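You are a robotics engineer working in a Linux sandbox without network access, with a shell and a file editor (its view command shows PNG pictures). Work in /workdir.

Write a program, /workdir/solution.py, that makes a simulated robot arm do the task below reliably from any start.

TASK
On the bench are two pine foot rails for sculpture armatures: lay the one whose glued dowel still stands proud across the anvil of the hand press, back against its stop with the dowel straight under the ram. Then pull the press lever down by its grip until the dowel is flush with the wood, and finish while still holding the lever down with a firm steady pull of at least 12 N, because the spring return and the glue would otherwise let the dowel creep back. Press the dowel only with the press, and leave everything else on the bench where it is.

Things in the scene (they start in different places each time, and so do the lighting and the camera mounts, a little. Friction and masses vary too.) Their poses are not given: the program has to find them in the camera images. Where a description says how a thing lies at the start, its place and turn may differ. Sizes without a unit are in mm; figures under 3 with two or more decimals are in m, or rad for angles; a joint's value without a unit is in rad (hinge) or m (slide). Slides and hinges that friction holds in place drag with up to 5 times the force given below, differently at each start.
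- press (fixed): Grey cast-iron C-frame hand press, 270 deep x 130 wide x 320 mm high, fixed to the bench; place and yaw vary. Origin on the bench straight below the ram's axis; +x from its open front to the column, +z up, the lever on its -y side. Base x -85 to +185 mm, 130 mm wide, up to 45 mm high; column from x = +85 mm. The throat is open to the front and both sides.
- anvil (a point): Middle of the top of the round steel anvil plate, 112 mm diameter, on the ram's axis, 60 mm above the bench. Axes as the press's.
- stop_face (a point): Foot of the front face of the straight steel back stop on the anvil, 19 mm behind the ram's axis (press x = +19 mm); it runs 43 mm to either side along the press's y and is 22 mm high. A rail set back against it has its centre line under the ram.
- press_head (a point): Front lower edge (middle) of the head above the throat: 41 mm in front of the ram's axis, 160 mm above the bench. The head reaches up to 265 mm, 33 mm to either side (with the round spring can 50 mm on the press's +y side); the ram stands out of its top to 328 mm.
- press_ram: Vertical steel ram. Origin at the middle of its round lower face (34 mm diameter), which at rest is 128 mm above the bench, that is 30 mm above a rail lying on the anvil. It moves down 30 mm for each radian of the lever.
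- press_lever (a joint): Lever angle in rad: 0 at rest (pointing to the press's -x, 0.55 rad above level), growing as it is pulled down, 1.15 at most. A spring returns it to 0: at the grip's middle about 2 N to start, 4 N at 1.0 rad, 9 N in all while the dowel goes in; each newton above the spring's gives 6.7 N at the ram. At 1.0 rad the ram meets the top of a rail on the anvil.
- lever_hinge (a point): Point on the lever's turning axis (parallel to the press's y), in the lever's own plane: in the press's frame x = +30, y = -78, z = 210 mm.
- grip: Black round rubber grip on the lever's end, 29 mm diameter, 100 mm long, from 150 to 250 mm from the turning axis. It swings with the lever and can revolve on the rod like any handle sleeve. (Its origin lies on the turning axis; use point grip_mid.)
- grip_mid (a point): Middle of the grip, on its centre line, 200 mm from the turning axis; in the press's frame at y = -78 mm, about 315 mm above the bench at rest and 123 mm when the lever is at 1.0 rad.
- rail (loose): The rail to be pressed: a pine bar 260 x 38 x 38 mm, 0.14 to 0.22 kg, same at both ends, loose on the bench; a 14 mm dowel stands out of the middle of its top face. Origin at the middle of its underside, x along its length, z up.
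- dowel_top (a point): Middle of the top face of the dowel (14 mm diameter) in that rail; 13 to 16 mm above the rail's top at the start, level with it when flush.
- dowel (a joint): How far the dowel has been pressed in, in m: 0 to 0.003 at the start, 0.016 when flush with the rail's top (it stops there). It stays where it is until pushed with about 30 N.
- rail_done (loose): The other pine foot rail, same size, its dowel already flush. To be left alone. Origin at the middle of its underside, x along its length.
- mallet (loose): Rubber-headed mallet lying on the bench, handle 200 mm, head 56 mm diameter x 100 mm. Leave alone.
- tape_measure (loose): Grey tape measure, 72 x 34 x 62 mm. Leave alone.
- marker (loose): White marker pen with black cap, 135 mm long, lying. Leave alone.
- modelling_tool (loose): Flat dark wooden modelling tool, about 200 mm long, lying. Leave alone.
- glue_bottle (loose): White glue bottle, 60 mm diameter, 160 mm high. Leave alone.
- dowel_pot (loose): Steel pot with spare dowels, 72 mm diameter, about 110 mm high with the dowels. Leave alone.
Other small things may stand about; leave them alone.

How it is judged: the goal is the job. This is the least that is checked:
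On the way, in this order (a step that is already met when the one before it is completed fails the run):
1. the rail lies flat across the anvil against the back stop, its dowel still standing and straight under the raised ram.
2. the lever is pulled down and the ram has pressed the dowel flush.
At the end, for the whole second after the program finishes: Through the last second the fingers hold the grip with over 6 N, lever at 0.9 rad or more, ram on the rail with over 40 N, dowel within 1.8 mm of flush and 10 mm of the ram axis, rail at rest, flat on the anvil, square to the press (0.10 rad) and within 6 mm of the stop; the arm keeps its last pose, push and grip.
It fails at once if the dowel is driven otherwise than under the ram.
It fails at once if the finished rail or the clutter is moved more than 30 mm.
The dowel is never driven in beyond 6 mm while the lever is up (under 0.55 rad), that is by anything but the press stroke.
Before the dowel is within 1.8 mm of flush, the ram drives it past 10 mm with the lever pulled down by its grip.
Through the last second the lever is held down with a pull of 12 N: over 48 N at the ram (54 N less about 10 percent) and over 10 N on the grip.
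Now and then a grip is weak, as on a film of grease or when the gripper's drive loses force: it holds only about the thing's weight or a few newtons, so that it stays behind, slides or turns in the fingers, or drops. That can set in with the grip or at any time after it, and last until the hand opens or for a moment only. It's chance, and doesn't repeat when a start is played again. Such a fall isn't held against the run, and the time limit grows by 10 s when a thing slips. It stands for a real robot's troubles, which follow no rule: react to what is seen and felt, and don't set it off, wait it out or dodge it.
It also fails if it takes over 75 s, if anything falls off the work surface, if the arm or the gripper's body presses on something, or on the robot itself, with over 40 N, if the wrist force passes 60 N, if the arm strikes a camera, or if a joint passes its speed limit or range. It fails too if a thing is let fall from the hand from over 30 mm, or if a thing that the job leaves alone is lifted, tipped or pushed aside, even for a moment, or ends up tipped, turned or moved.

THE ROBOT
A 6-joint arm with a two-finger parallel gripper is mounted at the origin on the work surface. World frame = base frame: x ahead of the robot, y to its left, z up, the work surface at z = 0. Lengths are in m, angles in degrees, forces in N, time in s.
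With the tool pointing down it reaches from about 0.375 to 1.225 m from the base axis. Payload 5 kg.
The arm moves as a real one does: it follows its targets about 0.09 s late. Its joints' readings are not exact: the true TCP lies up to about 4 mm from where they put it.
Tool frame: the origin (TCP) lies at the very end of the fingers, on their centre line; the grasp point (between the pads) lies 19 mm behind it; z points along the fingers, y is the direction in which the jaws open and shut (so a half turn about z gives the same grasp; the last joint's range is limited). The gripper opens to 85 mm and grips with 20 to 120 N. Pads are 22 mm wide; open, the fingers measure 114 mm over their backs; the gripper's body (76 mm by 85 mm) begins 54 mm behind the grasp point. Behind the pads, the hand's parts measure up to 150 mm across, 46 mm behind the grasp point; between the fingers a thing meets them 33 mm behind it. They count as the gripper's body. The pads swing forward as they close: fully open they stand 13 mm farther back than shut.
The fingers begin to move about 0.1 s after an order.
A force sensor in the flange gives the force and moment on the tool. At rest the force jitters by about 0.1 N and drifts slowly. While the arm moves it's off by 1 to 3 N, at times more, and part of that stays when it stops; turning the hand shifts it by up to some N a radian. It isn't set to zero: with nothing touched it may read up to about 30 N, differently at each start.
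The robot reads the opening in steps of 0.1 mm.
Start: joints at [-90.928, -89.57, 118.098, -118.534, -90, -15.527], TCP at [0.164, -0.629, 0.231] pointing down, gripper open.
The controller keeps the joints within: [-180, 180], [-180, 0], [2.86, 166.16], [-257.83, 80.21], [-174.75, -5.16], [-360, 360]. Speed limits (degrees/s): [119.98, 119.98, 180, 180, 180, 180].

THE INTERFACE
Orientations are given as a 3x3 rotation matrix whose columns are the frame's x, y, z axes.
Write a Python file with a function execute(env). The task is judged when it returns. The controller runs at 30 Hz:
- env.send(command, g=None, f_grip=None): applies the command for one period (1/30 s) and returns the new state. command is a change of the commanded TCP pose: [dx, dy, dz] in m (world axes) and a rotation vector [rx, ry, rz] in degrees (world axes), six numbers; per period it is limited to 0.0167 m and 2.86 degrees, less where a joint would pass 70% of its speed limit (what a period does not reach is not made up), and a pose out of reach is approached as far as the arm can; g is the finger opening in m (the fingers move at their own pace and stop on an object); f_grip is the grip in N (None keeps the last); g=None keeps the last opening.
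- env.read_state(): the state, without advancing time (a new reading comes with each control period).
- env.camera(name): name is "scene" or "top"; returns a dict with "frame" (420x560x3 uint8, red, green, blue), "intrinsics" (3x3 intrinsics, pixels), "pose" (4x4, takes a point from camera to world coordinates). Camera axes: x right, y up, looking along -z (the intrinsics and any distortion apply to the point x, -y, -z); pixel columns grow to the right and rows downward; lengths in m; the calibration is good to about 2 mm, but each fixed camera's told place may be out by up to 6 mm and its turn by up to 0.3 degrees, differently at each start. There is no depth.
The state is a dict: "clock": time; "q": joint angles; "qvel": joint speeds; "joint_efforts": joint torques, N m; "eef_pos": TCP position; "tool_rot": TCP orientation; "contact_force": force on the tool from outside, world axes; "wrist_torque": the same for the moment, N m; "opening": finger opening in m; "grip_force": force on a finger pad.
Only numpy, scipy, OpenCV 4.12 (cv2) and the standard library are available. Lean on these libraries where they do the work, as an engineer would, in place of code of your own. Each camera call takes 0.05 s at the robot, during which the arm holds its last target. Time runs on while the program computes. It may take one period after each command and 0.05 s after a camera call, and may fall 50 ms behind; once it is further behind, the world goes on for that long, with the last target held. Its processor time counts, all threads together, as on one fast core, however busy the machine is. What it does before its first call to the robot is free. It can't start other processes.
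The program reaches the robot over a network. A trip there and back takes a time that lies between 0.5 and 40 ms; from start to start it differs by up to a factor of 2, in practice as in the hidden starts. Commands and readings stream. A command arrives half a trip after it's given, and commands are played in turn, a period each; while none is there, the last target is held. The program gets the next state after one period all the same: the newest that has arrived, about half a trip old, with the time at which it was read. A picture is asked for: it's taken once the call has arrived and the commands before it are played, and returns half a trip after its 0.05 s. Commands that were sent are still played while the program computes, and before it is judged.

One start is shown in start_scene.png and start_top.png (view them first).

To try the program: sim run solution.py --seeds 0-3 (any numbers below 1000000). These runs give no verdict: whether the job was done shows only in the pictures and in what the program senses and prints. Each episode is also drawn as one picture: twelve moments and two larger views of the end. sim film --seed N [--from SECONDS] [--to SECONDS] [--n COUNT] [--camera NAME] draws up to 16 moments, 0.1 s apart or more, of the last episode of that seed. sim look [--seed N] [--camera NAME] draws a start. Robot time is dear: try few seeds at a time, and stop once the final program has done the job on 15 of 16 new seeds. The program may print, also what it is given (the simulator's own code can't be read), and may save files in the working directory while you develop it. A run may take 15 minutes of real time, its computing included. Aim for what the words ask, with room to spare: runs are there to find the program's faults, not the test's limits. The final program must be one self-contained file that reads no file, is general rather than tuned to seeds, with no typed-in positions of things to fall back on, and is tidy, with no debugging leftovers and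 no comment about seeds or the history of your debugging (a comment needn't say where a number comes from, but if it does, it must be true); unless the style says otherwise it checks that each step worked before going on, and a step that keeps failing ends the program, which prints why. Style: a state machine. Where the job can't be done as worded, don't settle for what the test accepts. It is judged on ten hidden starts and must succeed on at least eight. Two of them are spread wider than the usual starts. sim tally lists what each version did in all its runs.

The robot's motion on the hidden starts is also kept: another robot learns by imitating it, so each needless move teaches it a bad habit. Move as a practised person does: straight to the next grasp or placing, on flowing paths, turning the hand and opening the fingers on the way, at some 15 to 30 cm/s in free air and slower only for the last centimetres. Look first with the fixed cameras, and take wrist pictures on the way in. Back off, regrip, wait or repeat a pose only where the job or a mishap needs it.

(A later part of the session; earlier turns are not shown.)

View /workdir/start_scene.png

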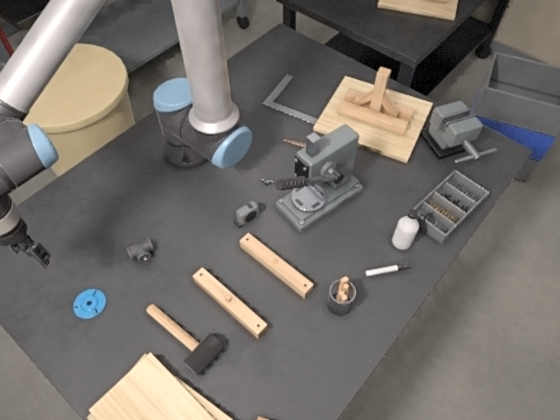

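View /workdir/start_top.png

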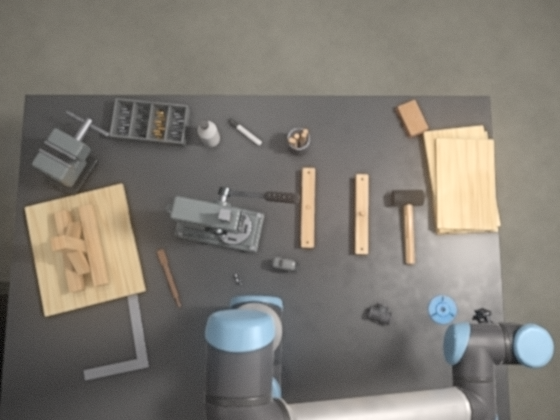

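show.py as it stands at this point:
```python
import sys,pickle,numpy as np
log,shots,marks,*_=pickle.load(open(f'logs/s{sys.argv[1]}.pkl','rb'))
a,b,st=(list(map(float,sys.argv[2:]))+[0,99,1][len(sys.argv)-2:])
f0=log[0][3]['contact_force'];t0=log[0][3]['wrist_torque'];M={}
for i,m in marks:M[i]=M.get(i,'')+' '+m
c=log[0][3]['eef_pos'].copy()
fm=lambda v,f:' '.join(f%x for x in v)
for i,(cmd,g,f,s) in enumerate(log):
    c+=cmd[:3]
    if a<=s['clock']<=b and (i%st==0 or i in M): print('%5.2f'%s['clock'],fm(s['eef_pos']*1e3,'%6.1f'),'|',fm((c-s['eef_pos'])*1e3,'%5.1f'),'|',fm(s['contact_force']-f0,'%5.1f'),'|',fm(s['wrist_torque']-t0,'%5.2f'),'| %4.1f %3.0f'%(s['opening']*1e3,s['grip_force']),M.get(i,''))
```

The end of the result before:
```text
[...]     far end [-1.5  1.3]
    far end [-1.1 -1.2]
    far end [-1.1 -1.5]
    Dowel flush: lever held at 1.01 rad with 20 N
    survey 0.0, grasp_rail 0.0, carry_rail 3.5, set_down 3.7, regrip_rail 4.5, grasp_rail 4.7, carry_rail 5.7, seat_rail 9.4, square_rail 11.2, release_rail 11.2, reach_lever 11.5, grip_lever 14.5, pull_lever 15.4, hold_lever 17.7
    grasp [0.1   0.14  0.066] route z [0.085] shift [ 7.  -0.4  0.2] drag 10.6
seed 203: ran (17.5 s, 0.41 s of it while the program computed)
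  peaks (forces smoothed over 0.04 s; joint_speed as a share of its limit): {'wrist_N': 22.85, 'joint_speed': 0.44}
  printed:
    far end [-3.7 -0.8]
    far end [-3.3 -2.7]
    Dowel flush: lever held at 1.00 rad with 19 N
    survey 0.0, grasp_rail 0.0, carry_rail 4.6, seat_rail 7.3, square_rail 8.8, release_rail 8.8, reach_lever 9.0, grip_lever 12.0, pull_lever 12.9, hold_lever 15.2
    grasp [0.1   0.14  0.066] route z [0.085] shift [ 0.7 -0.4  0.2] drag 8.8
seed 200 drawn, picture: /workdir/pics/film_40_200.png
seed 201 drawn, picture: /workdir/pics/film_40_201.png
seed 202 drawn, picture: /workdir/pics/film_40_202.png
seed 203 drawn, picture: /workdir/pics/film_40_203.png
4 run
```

```bash
cd /workdir && python3 show.py 202 3.4 6.2 2; python3 show.py 202 17.3 20.5 2
```

View /workdir/pics/film_40_202.png

```text
 3.42  324.9 -416.9   17.0 |   0.0  -0.0   0.0 |  -2.4  -1.4   0.2 | -0.10  0.25 -0.15 | 38.1   1 
 3.48  325.0 -417.4   17.4 |  -0.1   0.5  -0.4 |  -2.4  -0.2   5.4 |  0.20  0.14 -0.12 | 36.3  90  carry_rail
 3.55  325.0 -417.4   17.4 |  -0.1   0.5   0.0 |  -1.9  -1.3   5.4 | -0.08 -0.08 -0.13 | 36.3  90 
 3.62  325.0 -417.2   17.4 |  -0.1   0.2   1.5 |  -1.9  -0.8  -1.6 |  0.05  0.16 -0.15 | 36.3  89 
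 3.68  324.9 -416.8   18.3 |   0.0  -0.1   4.6 |  -1.8  -0.5  -2.1 |  0.12  0.19 -0.12 | 37.4  32 
 3.72  324.8 -416.7   19.4 |   0.1  -0.2   3.5 |  -1.4  -0.6  -2.0 |  0.11  0.19 -0.12 | 37.5  26  set_down
 3.75  324.8 -416.7   20.7 |   0.1  -0.2   2.1 |  -1.9  -0.7  -0.8 |  0.12  0.16 -0.11 | 37.5  25 
 3.82  324.9 -416.9   22.4 |   0.0  -0.0   0.5 |  -1.8  -0.8  -1.6 |  0.11  0.15 -0.10 | 37.5  25 
 3.88  324.9 -416.9   22.8 |   0.0  -0.0   0.0 |  -1.8  -1.0  -1.5 |  0.08  0.16 -0.13 | 37.5  25 
 3.95  324.9 -416.8   22.8 |   0.0  -0.1  -0.1 |  -1.9  -1.0  -1.5 |  0.08  0.18 -0.15 | 37.5  25 
 4.02  324.9 -416.9   22.8 |   0.0  -0.0  -0.4 |  -2.1  -1.0  -1.4 |  0.09  0.20 -0.13 | 37.5  25 
 4.08  324.8 -416.8   22.4 |   0.1  -0.1  -0.6 |  -2.1  -0.8  -1.3 |  0.10  0.20 -0.12 | 37.5  25 
 4.15  324.9 -416.8   22.0 |   0.0  -0.1  -0.6 |  -2.0  -1.0  -1.5 |  0.10  0.21 -0.13 | 37.5  25 
 4.22  324.9 -416.8   21.5 |   0.0  -0.1  -1.6 |  -2.2  -0.9  -0.8 |  0.11  0.21 -0.13 | 37.5  25 
 4.28  324.9 -416.9   20.5 |   0.1  -0.0  -1.6 |  -1.8  -0.8  -1.1 |  0.11  0.21 -0.12 | 37.5  25 
 4.35  324.8 -416.9   19.4 |   0.1  -0.0  -1.4 |  -1.9  -0.5  -0.8 |  0.09  0.20 -0.13 | 37.5  24 
 4.42  324.9 -416.8   18.4 |   0.0  -0.1  -1.4 |  -2.0  -0.7  -0.8 |  0.10  0.20 -0.12 | 37.5  24 
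 4.48  324.9 -416.9   17.5 |   0.0  -0.0  -1.4 |  -1.9   0.3   2.8 |  0.26  0.06 -0.07 | 37.5  25 
 4.55  324.9 -416.9   16.6 |   0.0   0.0  -0.9 |  -1.7  -0.1   2.4 |  0.27  0.03 -0.06 | 37.5  25  regrip_rail
 4.62  324.9 -416.9   15.9 |  -0.0   0.0  -0.3 |  -1.7  -0.1   2.2 |  0.19  0.06 -0.08 | 37.6  25 
 4.68  324.9 -416.9   15.7 |   0.0   0.0  -0.1 |  -1.9  -0.9  -0.2 |  0.10  0.15 -0.14 | 43.5   0 
 4.82  324.8 -416.9   15.6 |   0.1  -0.0   0.0 |  -1.7  -0.8  -0.1 |  0.09  0.15 -0.13 | 56.0   0  grasp_rail
 4.88  324.9 -416.9   15.6 |  -0.0  -0.0   0.1 |  -1.7  -0.9  -0.1 |  0.10  0.15 -0.12 | 56.0   0 
 4.95  324.8 -416.9   15.6 |  -0.2   0.1   0.3 |  -1.7  -0.8  -0.4 |  0.09  0.14 -0.13 | 56.0   0 
 5.02  324.7 -416.8   15.8 |  -0.4   0.1   0.4 |  -1.8  -1.0  -0.4 |  0.10  0.13 -0.12 | 56.0   0 
 5.08  324.4 -416.7   16.1 |  -0.5   0.2   0.5 |  -1.5  -0.8  -0.7 |  0.10  0.14 -0.13 | 56.0   0 
 5.15  324.1 -416.6   16.4 |  -0.4   0.1   0.5 |  -2.0  -0.9  -0.6 |  0.08  0.14 -0.13 | 56.0   0 
 5.22  323.8 -416.5   16.7 |  -0.2   0.1   0.3 |  -1.6  -1.0  -0.6 |  0.10  0.14 -0.12 | 56.0   0 
 5.28  323.6 -416.4   16.9 |  -0.1   0.0   0.1 |  -2.0  -0.9  -0.4 |  0.10  0.15 -0.13 | 56.0   0 
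 5.35  323.5 -416.4   17.0 |  -0.0  -0.0   0.0 |  -1.8  -1.0  -0.4 |  0.10  0.15 -0.12 | 56.0   0 
 5.42  323.5 -416.3   17.0 |   0.0  -0.1   0.0 |  -1.8  -0.9  -0.4 |  0.10  0.13 -0.12 | 56.0   0 
 5.48  323.5 -416.4   17.0 |   0.0  -0.0   0.0 |  -1.9  -0.9  -0.4 |  0.10  0.15 -0.12 | 52.1   0 
 5.55  323.5 -416.4   17.0 |   0.0  -0.0   0.0 |  -1.9  -0.8  -0.5 |  0.09  0.14 -0.13 | 46.7   0 
 5.62  323.4 -416.3   17.0 |   0.1  -0.0   0.0 |  -1.8  -0.8  -0.5 |  0.10  0.14 -0.13 | 41.4   0 
 5.68  323.5 -416.5   17.1 |   0.0   0.1  -0.1 |  -5.1   1.9  20.8 |  0.58  0.22  0.05 | 36.8  62 
 5.75  323.6 -416.8   17.3 |  -0.1   0.4  -0.3 |  -2.5  -0.7   7.2 |  0.15  0.06 -0.08 | 36.3  89  carry_rail
 5.82  323.6 -416.8   17.3 |  -0.1   0.4   0.0 |  -2.1  -1.4   5.5 | -0.02 -0.00 -0.10 | 36.3  89 
 5.88  323.5 -416.6   17.4 |  -0.0   0.2   1.5 |  -1.6  -1.0  -1.8 |  0.07  0.19 -0.15 | 36.2  90 
 5.95  323.4 -416.3   18.3 |   0.1  -0.1   4.6 |  -1.9  -1.0  -2.9 |  0.21  0.38 -0.13 | 36.2  90 
 6.02  323.4 -416.1   20.9 |   0.1  -0.3   8.7 |  -1.5  -1.0  -3.3 |  0.19  0.39 -0.12 | 36.2  90 
 6.08  323.3 -416.0   26.3 |   0.2  -0.4  12.4 |  -1.9  -0.7  -3.7 |  0.19  0.39 -0.13 | 36.2  90 
 6.15  323.3 -416.1   34.1 |   0.2  -0.3  14.9 |  -1.7  -0.3  -2.8 |  0.18  0.38 -0.12 | 36.2  90 
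17.36  653.0    0.2  110.9 |  -0.6   1.1  -1.8 |  -0.6  -4.8   9.0 | -0.88  0.14  0.47 | 26.9  93 
17.43  652.9    0.7  110.1 |  -0.6   1.1  -1.8 |  -0.6  -4.3   9.0 | -0.93  0.15  0.48 | 26.9  93 
17.49  652.9    1.2  109.2 |  -0.6   1.1  -1.8 |  -0.7  -4.9   8.8 | -0.97  0.12  0.48 | 26.9  93 
17.56  652.8    1.7  108.4 |  -0.7   1.1  -1.7 |  -0.4  -5.0   9.2 | -0.97  0.10  0.46 | 26.9  93 
17.62  652.8    2.2  107.7 |  -0.7   1.1  -1.8 |  -0.7  -4.5   8.9 | -0.96  0.07  0.45 | 26.9  93 
17.69  652.8    2.6  106.9 |  -0.8   1.2  -1.9 |  -2.9  -6.4  15.9 | -0.58  0.76  0.80 | 26.9  94 
17.73  652.9    2.7  106.7 |  -0.8   0.4  -0.6 |  -5.2  -7.5  20.0 | -0.36  1.35  1.10 | 26.9  95  hold_lever
17.76  652.9    2.9  106.6 |  -0.9   0.3  -0.4 |  -6.0  -6.8  22.4 |  0.12  1.56  1.21 | 26.9  95 
17.82  652.9    2.7  106.9 |  -1.0   0.5  -0.6 |  -3.8  -6.2  16.6 | -0.46  1.05  0.93 | 26.9  95 
17.89  652.8    2.6  107.0 |  -0.9   0.6  -0.8 |  -1.1  -6.5  13.4 | -1.01  0.34  0.54 | 26.9  94 
17.96  652.7    2.6  107.1 |  -0.9   0.6  -1.0 |  -0.1  -6.5  12.8 | -1.13  0.06  0.38 | 26.9  94 
18.02  652.8    2.6  107.1 |  -1.0   0.7  -1.0 |   0.2  -6.7  12.8 | -1.08 -0.01  0.35 | 26.9  94 
18.09  652.8    2.6  107.1 |  -1.0   0.8  -1.1 |  -0.1  -7.6  13.8 | -1.19  0.08  0.41 | 26.9  94 
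18.16  652.8    2.6  107.0 |  -1.0   0.8  -1.1 |  -0.8  -7.5  14.4 | -1.17  0.18  0.46 | 26.9  94 
18.23  652.7    2.7  106.9 |  -1.0   0.8  -1.0 |  -0.5  -7.8  15.1 | -1.12  0.24  0.50 | 26.9  94 
18.29  652.8    2.6  107.0 |  -1.1   0.8  -1.1 |  -1.0  -7.8  15.5 | -1.10  0.25  0.51 | 26.9  94 
18.36  652.7    2.7  106.9 |  -1.1   0.8  -1.1 |  -0.9  -7.9  15.5 | -1.08  0.24  0.50 | 26.9  94 
18.43  652.7    2.7  106.9 |  -1.1   0.8  -1.1 |  -0.5  -8.1  15.7 | -1.08  0.23  0.48 | 26.9  94 
18.49  652.8    2.7  106.9 |  -1.2   0.8  -1.1 |  -0.2  -8.0  16.0 | -1.08  0.18  0.45 | 26.9  94 
18.56  652.7    2.7  106.9 |  -1.2   0.8  -1.1 |  -0.1  -8.0  16.0 | -1.10  0.16  0.45 | 26.9  94 
18.62  652.7    2.7  106.8 |  -1.1   0.8  -1.1 |  -0.2  -8.0  16.1 | -1.10  0.13  0.42 | 26.9  94
```

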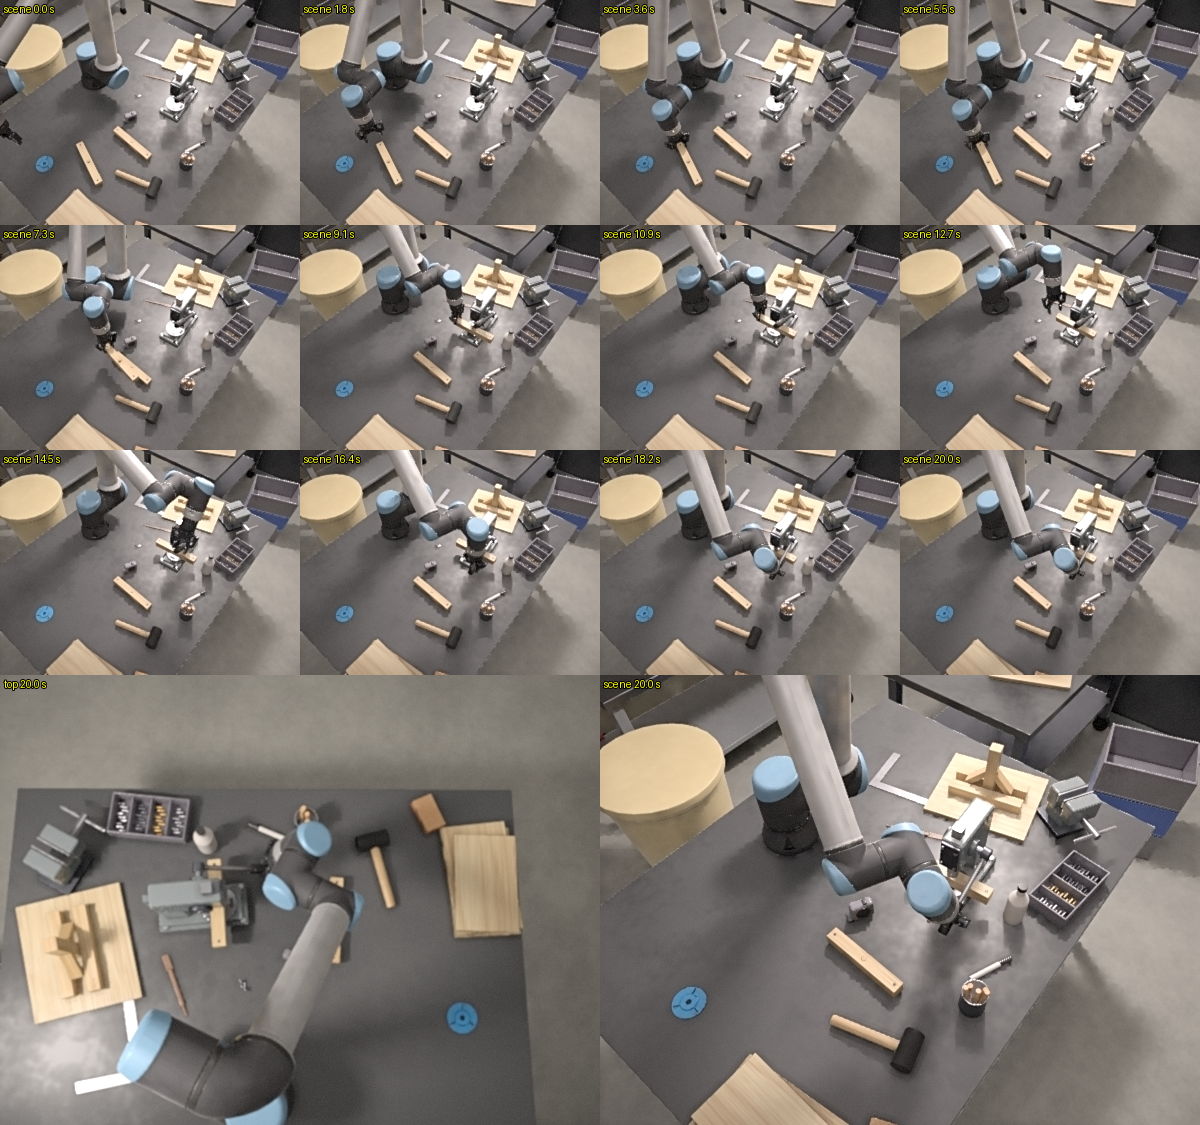

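```bash
cd /workdir && python3 - <<'E'
import ast,re,collections
s=open('solution.py').read();t=ast.parse(s)
names=collections.Counter(re.findall(r'[A-Za-z_]\w*',s))
defs=set()
for n in ast.walk(t):
    if isinstance(n,(ast.FunctionDef,ast.ClassDef)):defs.add(n.name)
    if isinstance(n,ast.Name) and isinstance(n.ctx,ast.Store):defs.add(n.id)
    if isinstance(n,ast.Attribute) and isinstance(n.ctx,ast.Store):defs.add(n.attr)
    if isinstance(n,ast.alias):defs.add(n.asname or n.name)
print('once:',[d for d in defs if names[d]<2])
for f in ast.walk(t):
    if isinstance(f,ast.FunctionDef):
        st={n.id for n in ast.walk(f) if isinstance(n,ast.Name) and isinstance(n.ctx,ast.Store)}|{a.arg for a in f.args.args}
        ld={n.id for n in ast.walk(f) if isinstance(n,ast.Name) and isinstance(n.ctx,ast.Load)}
        u=st-ld-{'_','self'}
        if u:print(f.name,u)
E
grep -n -i "seed\|debug\|open(\"" solution.py; sim run solution.py --seeds 300-303
```

```text
once: ['execute']
484:    rough = differential_evolution(misfit, bounds, popsize=40, maxiter=80, tol=0.005, seed=0, polish=False,
seed 300: ran (17.17 s, 0.38 s of it while the program computed)
  peaks (forces smoothed over 0.04 s; joint_speed as a share of its limit): {'wrist_N': 21.62, 'joint_speed': 0.45}
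  printed:
    Dowel flush: lever held at 1.00 rad with 19 N
seed 301: ran (17.98 s, 0.38 s of it while the program computed)
  peaks (forces smoothed over 0.04 s; joint_speed as a share of its limit): {'wrist_N': 23.14, 'joint_speed': 0.5}
  printed:
    Dowel flush: lever held at 1.01 rad with 19 N
seed 302: ran (17.7 s, 0.39 s of it while the program computed)
  peaks (forces smoothed over 0.04 s; joint_speed as a share of its limit): {'wrist_N': 20.01, 'joint_speed': 0.45}
  printed:
    Dowel flush: lever held at 1.01 rad with 19 N
seed 303: ran (17.83 s, 0.38 s of it while the program computed)
  peaks (forces smoothed over 0.04 s; joint_speed as a share of its limit): {'wrist_N': 23.69, 'joint_speed': 0.54}
  printed:
    Dowel flush: lever held at 1.02 rad with 19 N
seed 300 drawn, picture: /workdir/pics/film_44_300.png
seed 301 drawn, picture: /workdir/pics/film_44_301.png
seed 302 drawn, picture: /workdir/pics/film_44_302.png
seed 303 drawn, picture: /workdir/pics/film_44_303.png
4 run
```

```bash
cd /workdir && cat > ends.py <<'E'
import sys,glob,cv2,numpy as np
rows=[]
for s in sys.argv[1:]:
    f=sorted(glob.glob(f'pics/film_*_{s}.png'),key=lambda p:int(p.split('_')[1]))[-1]
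    im=cv2.imread(f)
    rows.append(np.hstack([cv2.resize(im[:225,:300],(600,450)),im[675:]]))
cv2.imwrite('pics/a.png',np.vstack(rows))
E
python3 ends.py 300 301 302 303
```

View /workdir/pics/a.png

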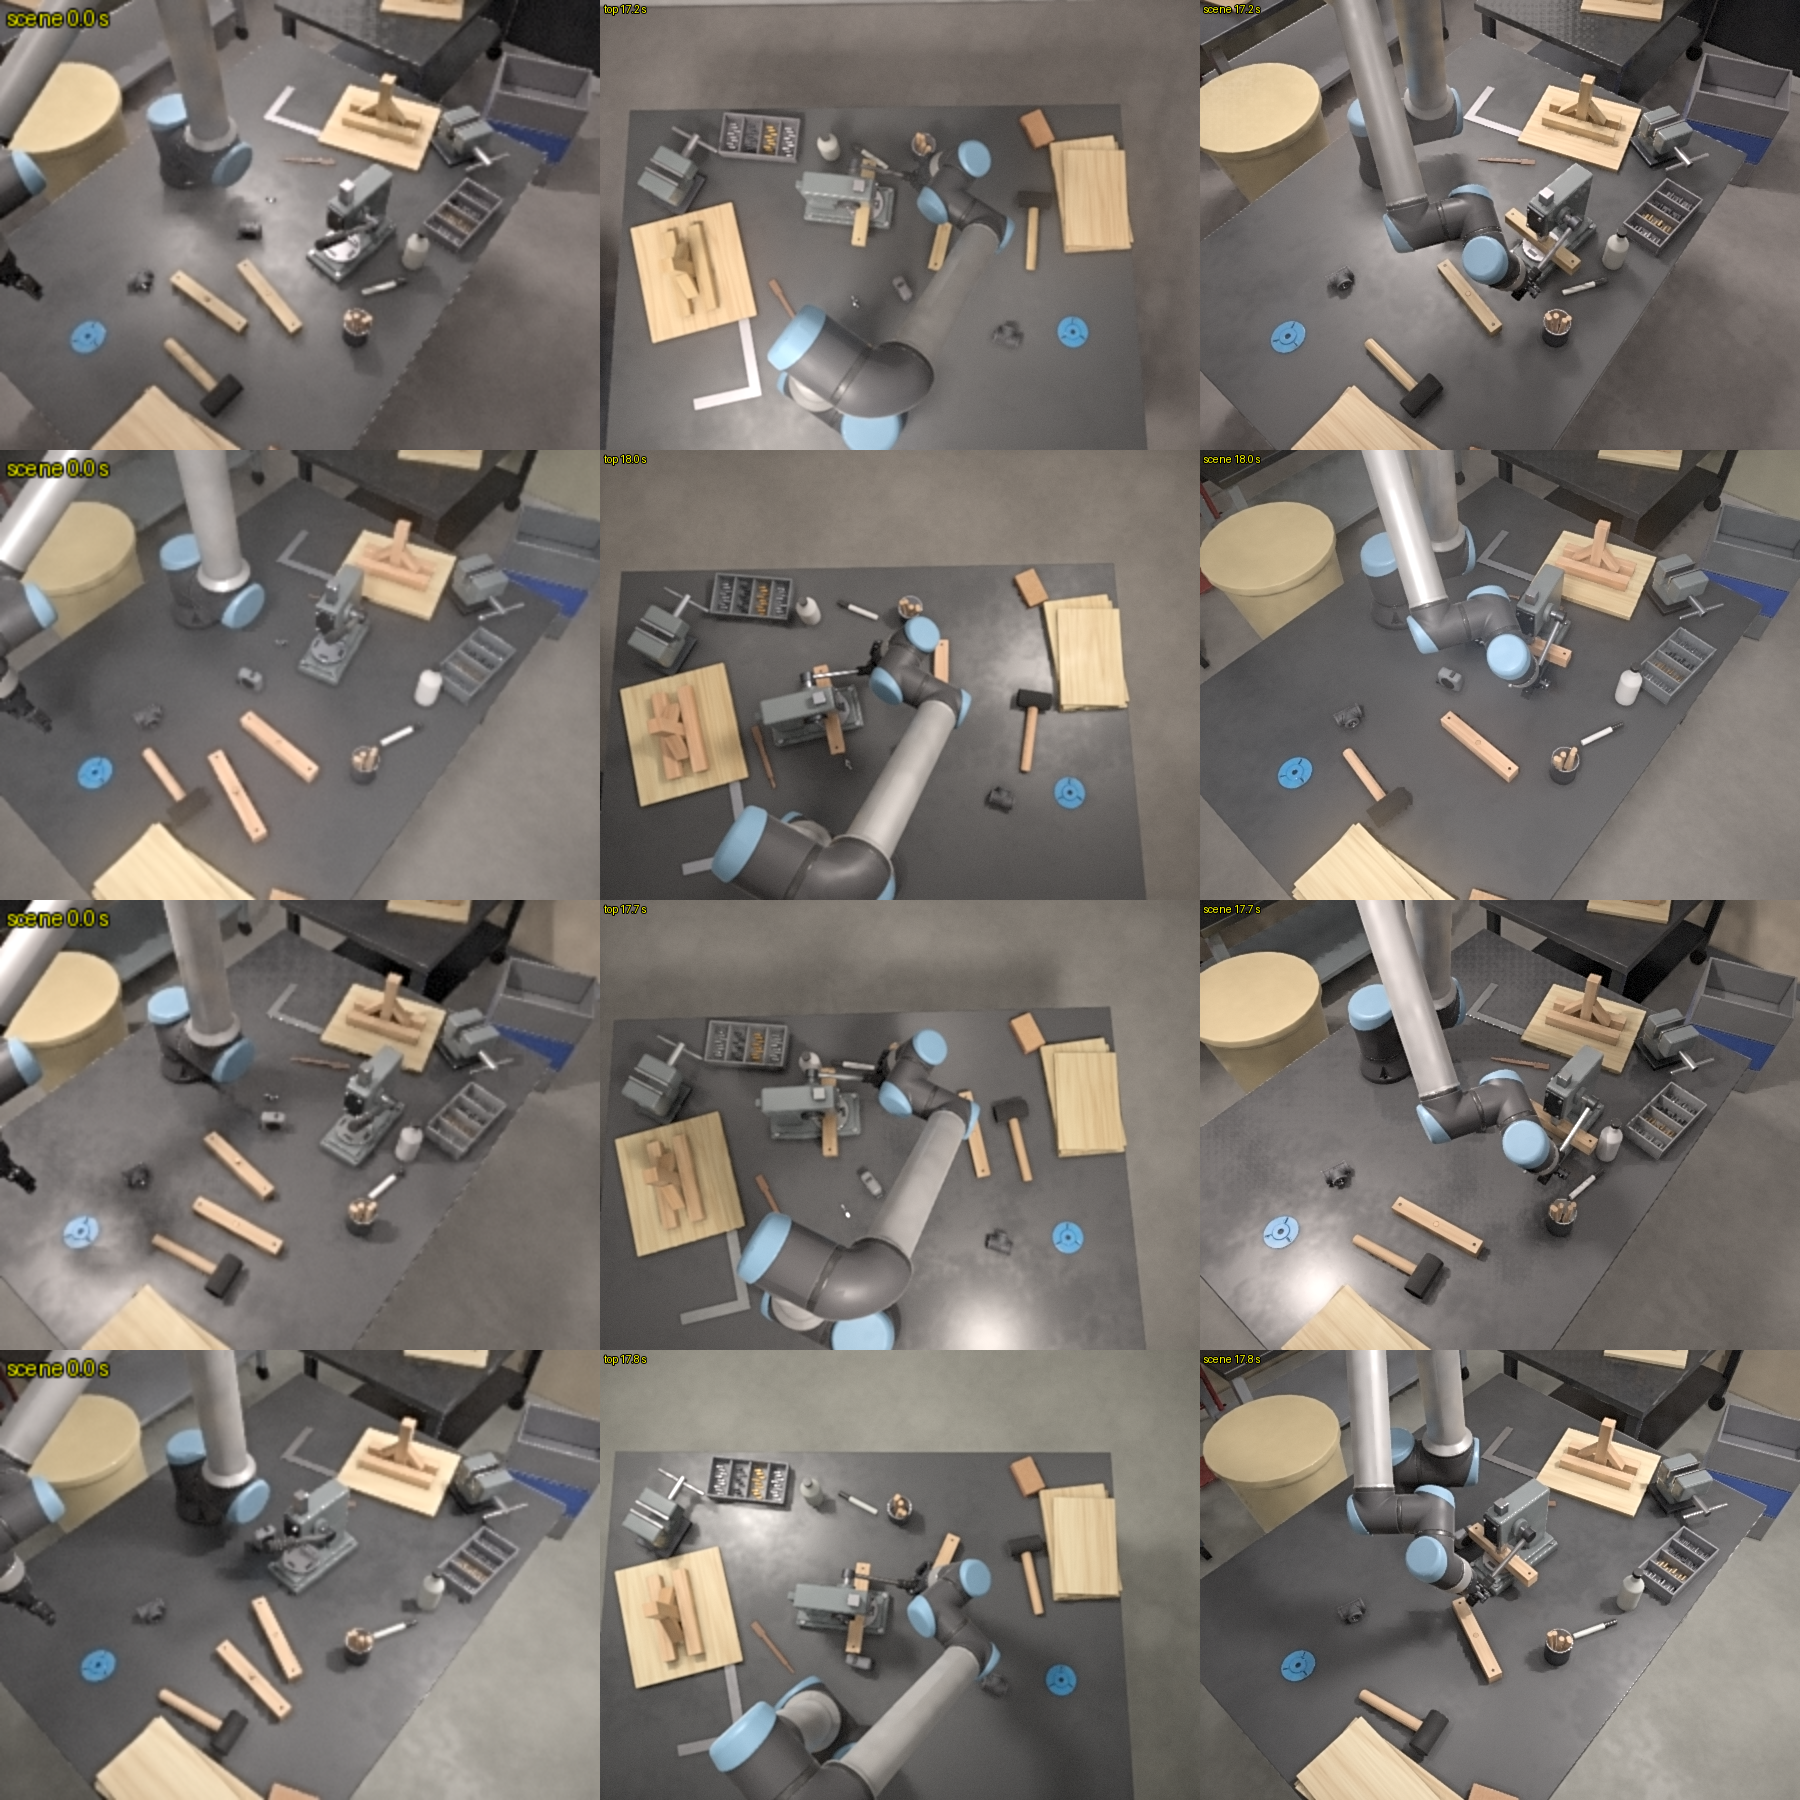

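```bash
cd /workdir && sim run solution.py --seeds 304-307 | grep -v drawn; python3 ends.py 304 305 306 307; sim tally | tail -2
```

View /workdir/pics/a.png

```text
seed 304: ran (17.63 s, 0.41 s of it while the program computed)
  peaks (forces smoothed over 0.04 s; joint_speed as a share of its limit): {'wrist_N': 21.47, 'joint_speed': 0.49}
  printed:
    Dowel flush: lever held at 1.02 rad with 19 N
seed 305: ran (23.7 s, 0.4 s of it while the program computed)
  peaks (forces smoothed over 0.04 s; joint_speed as a share of its limit): {'wrist_N': 33.68, 'joint_speed': 0.48}
  printed:
    carrying the rail: it shifted in the fingers; trying again
    Dowel flush: lever held at 1.01 rad with 19 N
seed 306: ran (17.36 s, 0.37 s of it while the program computed)
  peaks (forces smoothed over 0.04 s; joint_speed as a share of its limit): {'wrist_N': 20.54, 'joint_speed': 0.46}
  printed:
    Dowel flush: lever held at 1.00 rad with 20 N
seed 307: ran (17.44 s, 0.4 s of it while the program computed)
  peaks (forces smoothed over 0.04 s; joint_speed as a share of its limit): {'wrist_N': 21.16, 'joint_speed': 0.47}
  printed:
    Dowel flush: lever held at 0.99 rad with 19 N
4 run
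version 16, dev.py: 4 runs, on seeds 200-203; peak wrist force 23 N, highest fall 0 mm, largest shift of a thing to be left alone 0 mm
version 17, solution.py as it stands: 8 runs, on seeds 300-307; peak wrist force 34 N, highest fall 0 mm, largest shift of a thing to be left alone 0 mm
```

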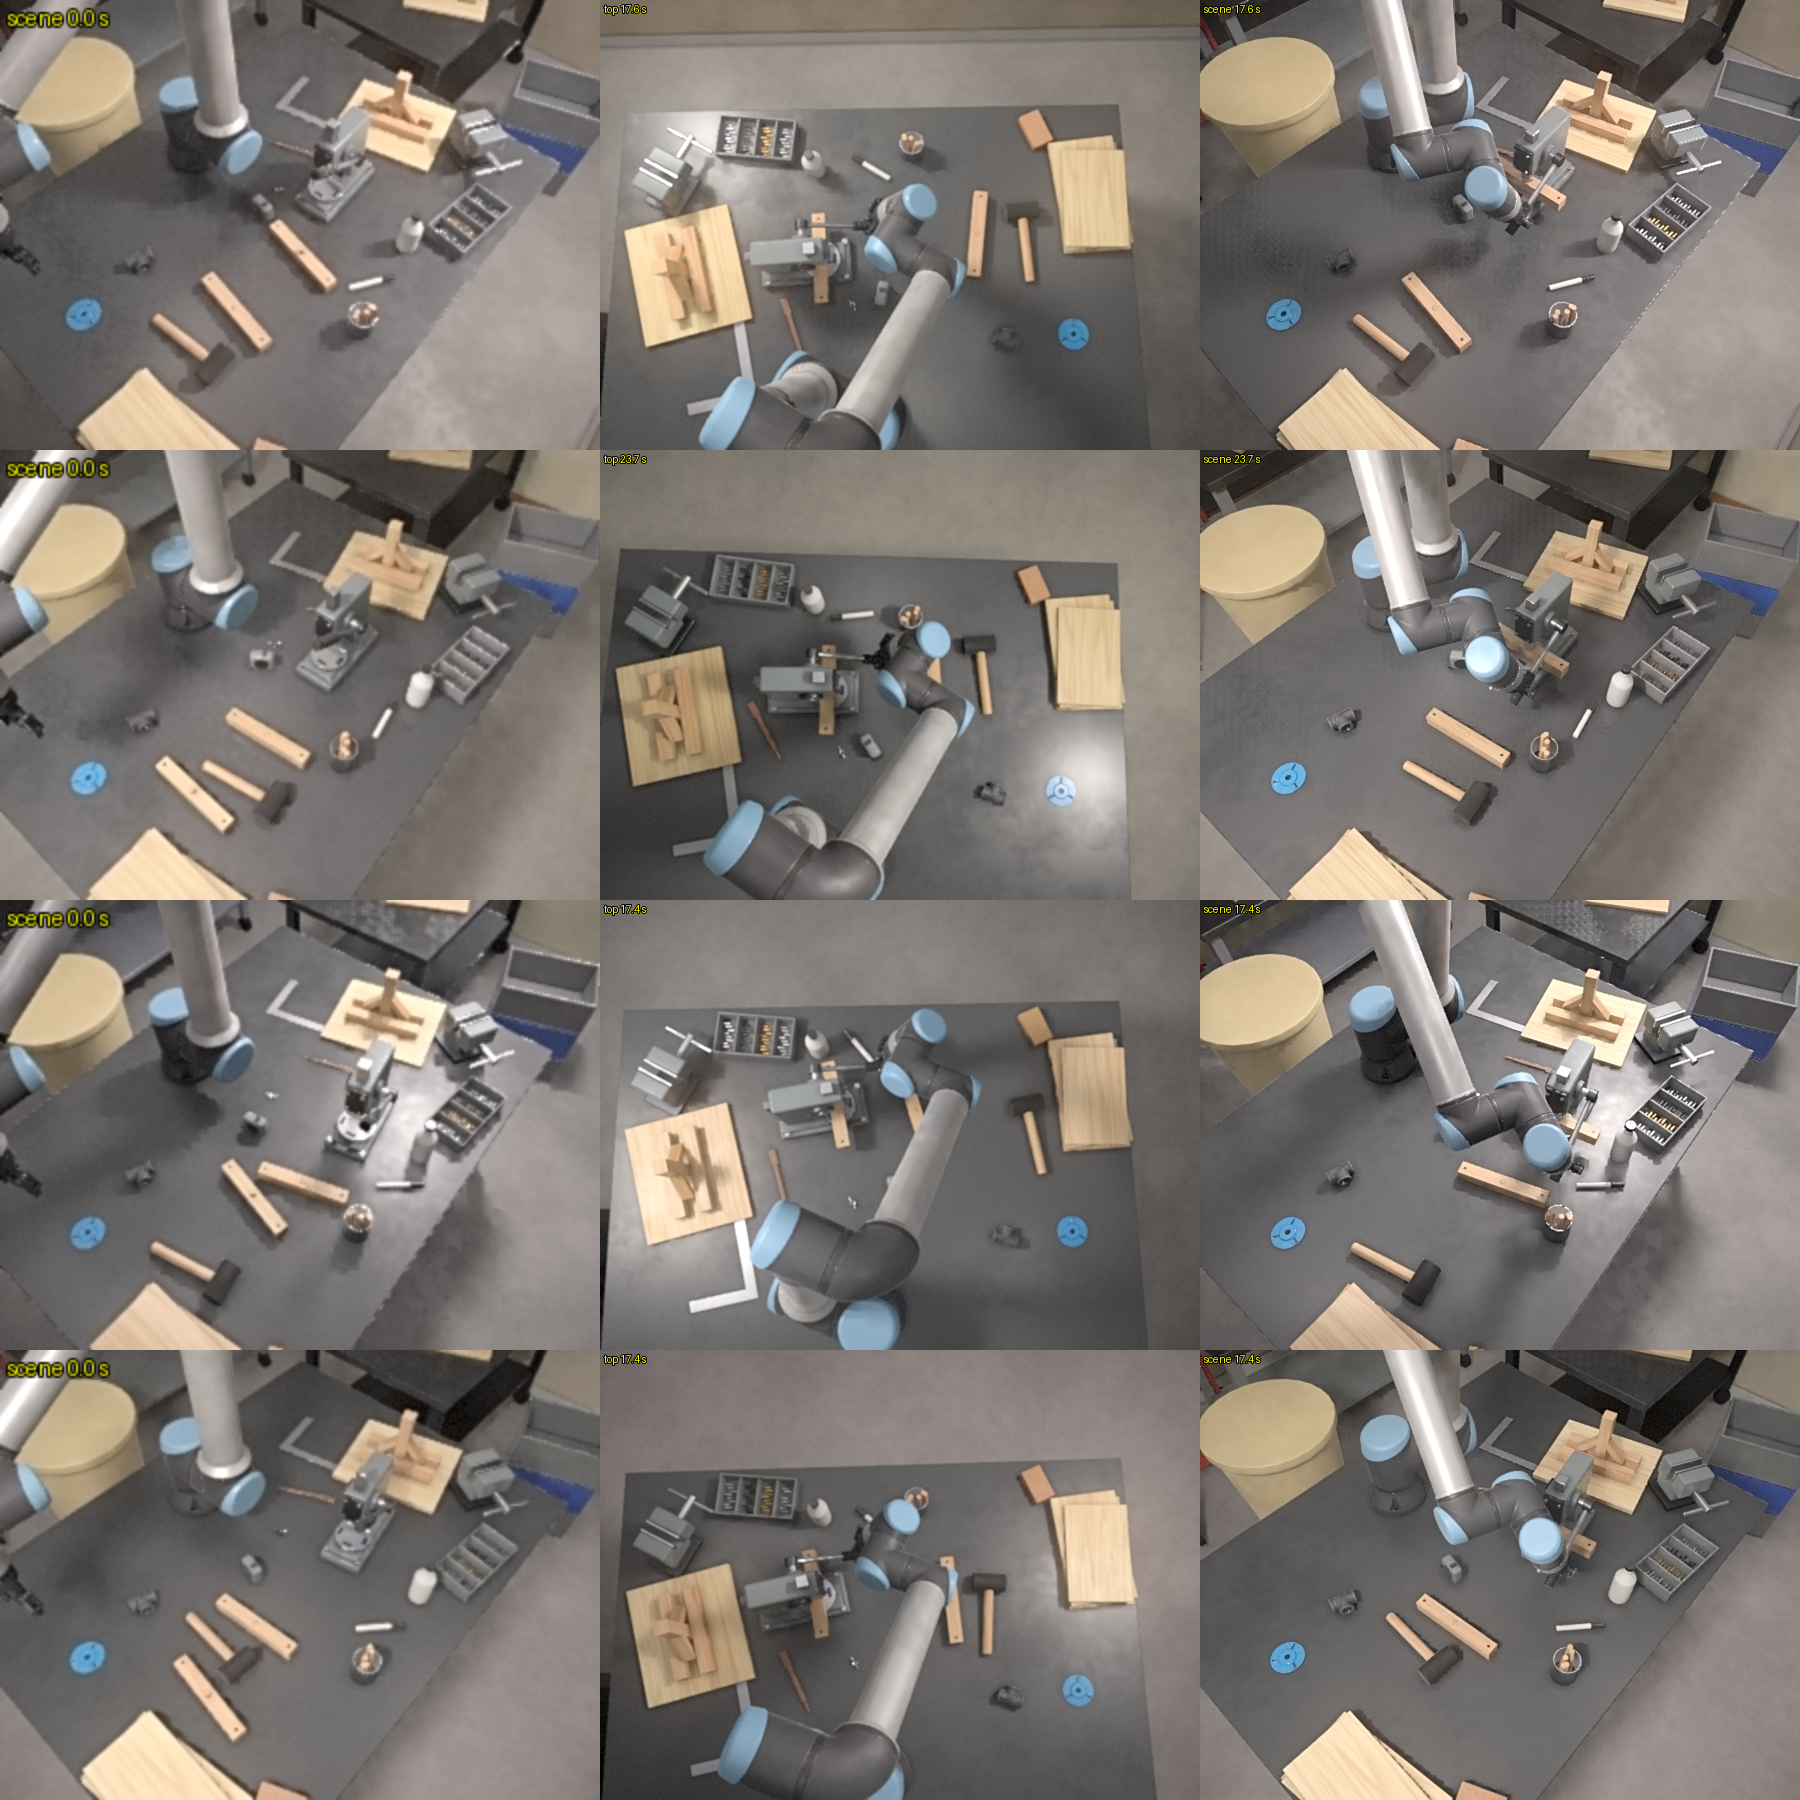

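```bash
cd /workdir && sim film --seed 305 --from 3 --to 12 --n 16
```

```text
picture: /workdir/pics/part_0_305.png
```

View /workdir/pics/part_0_305.png

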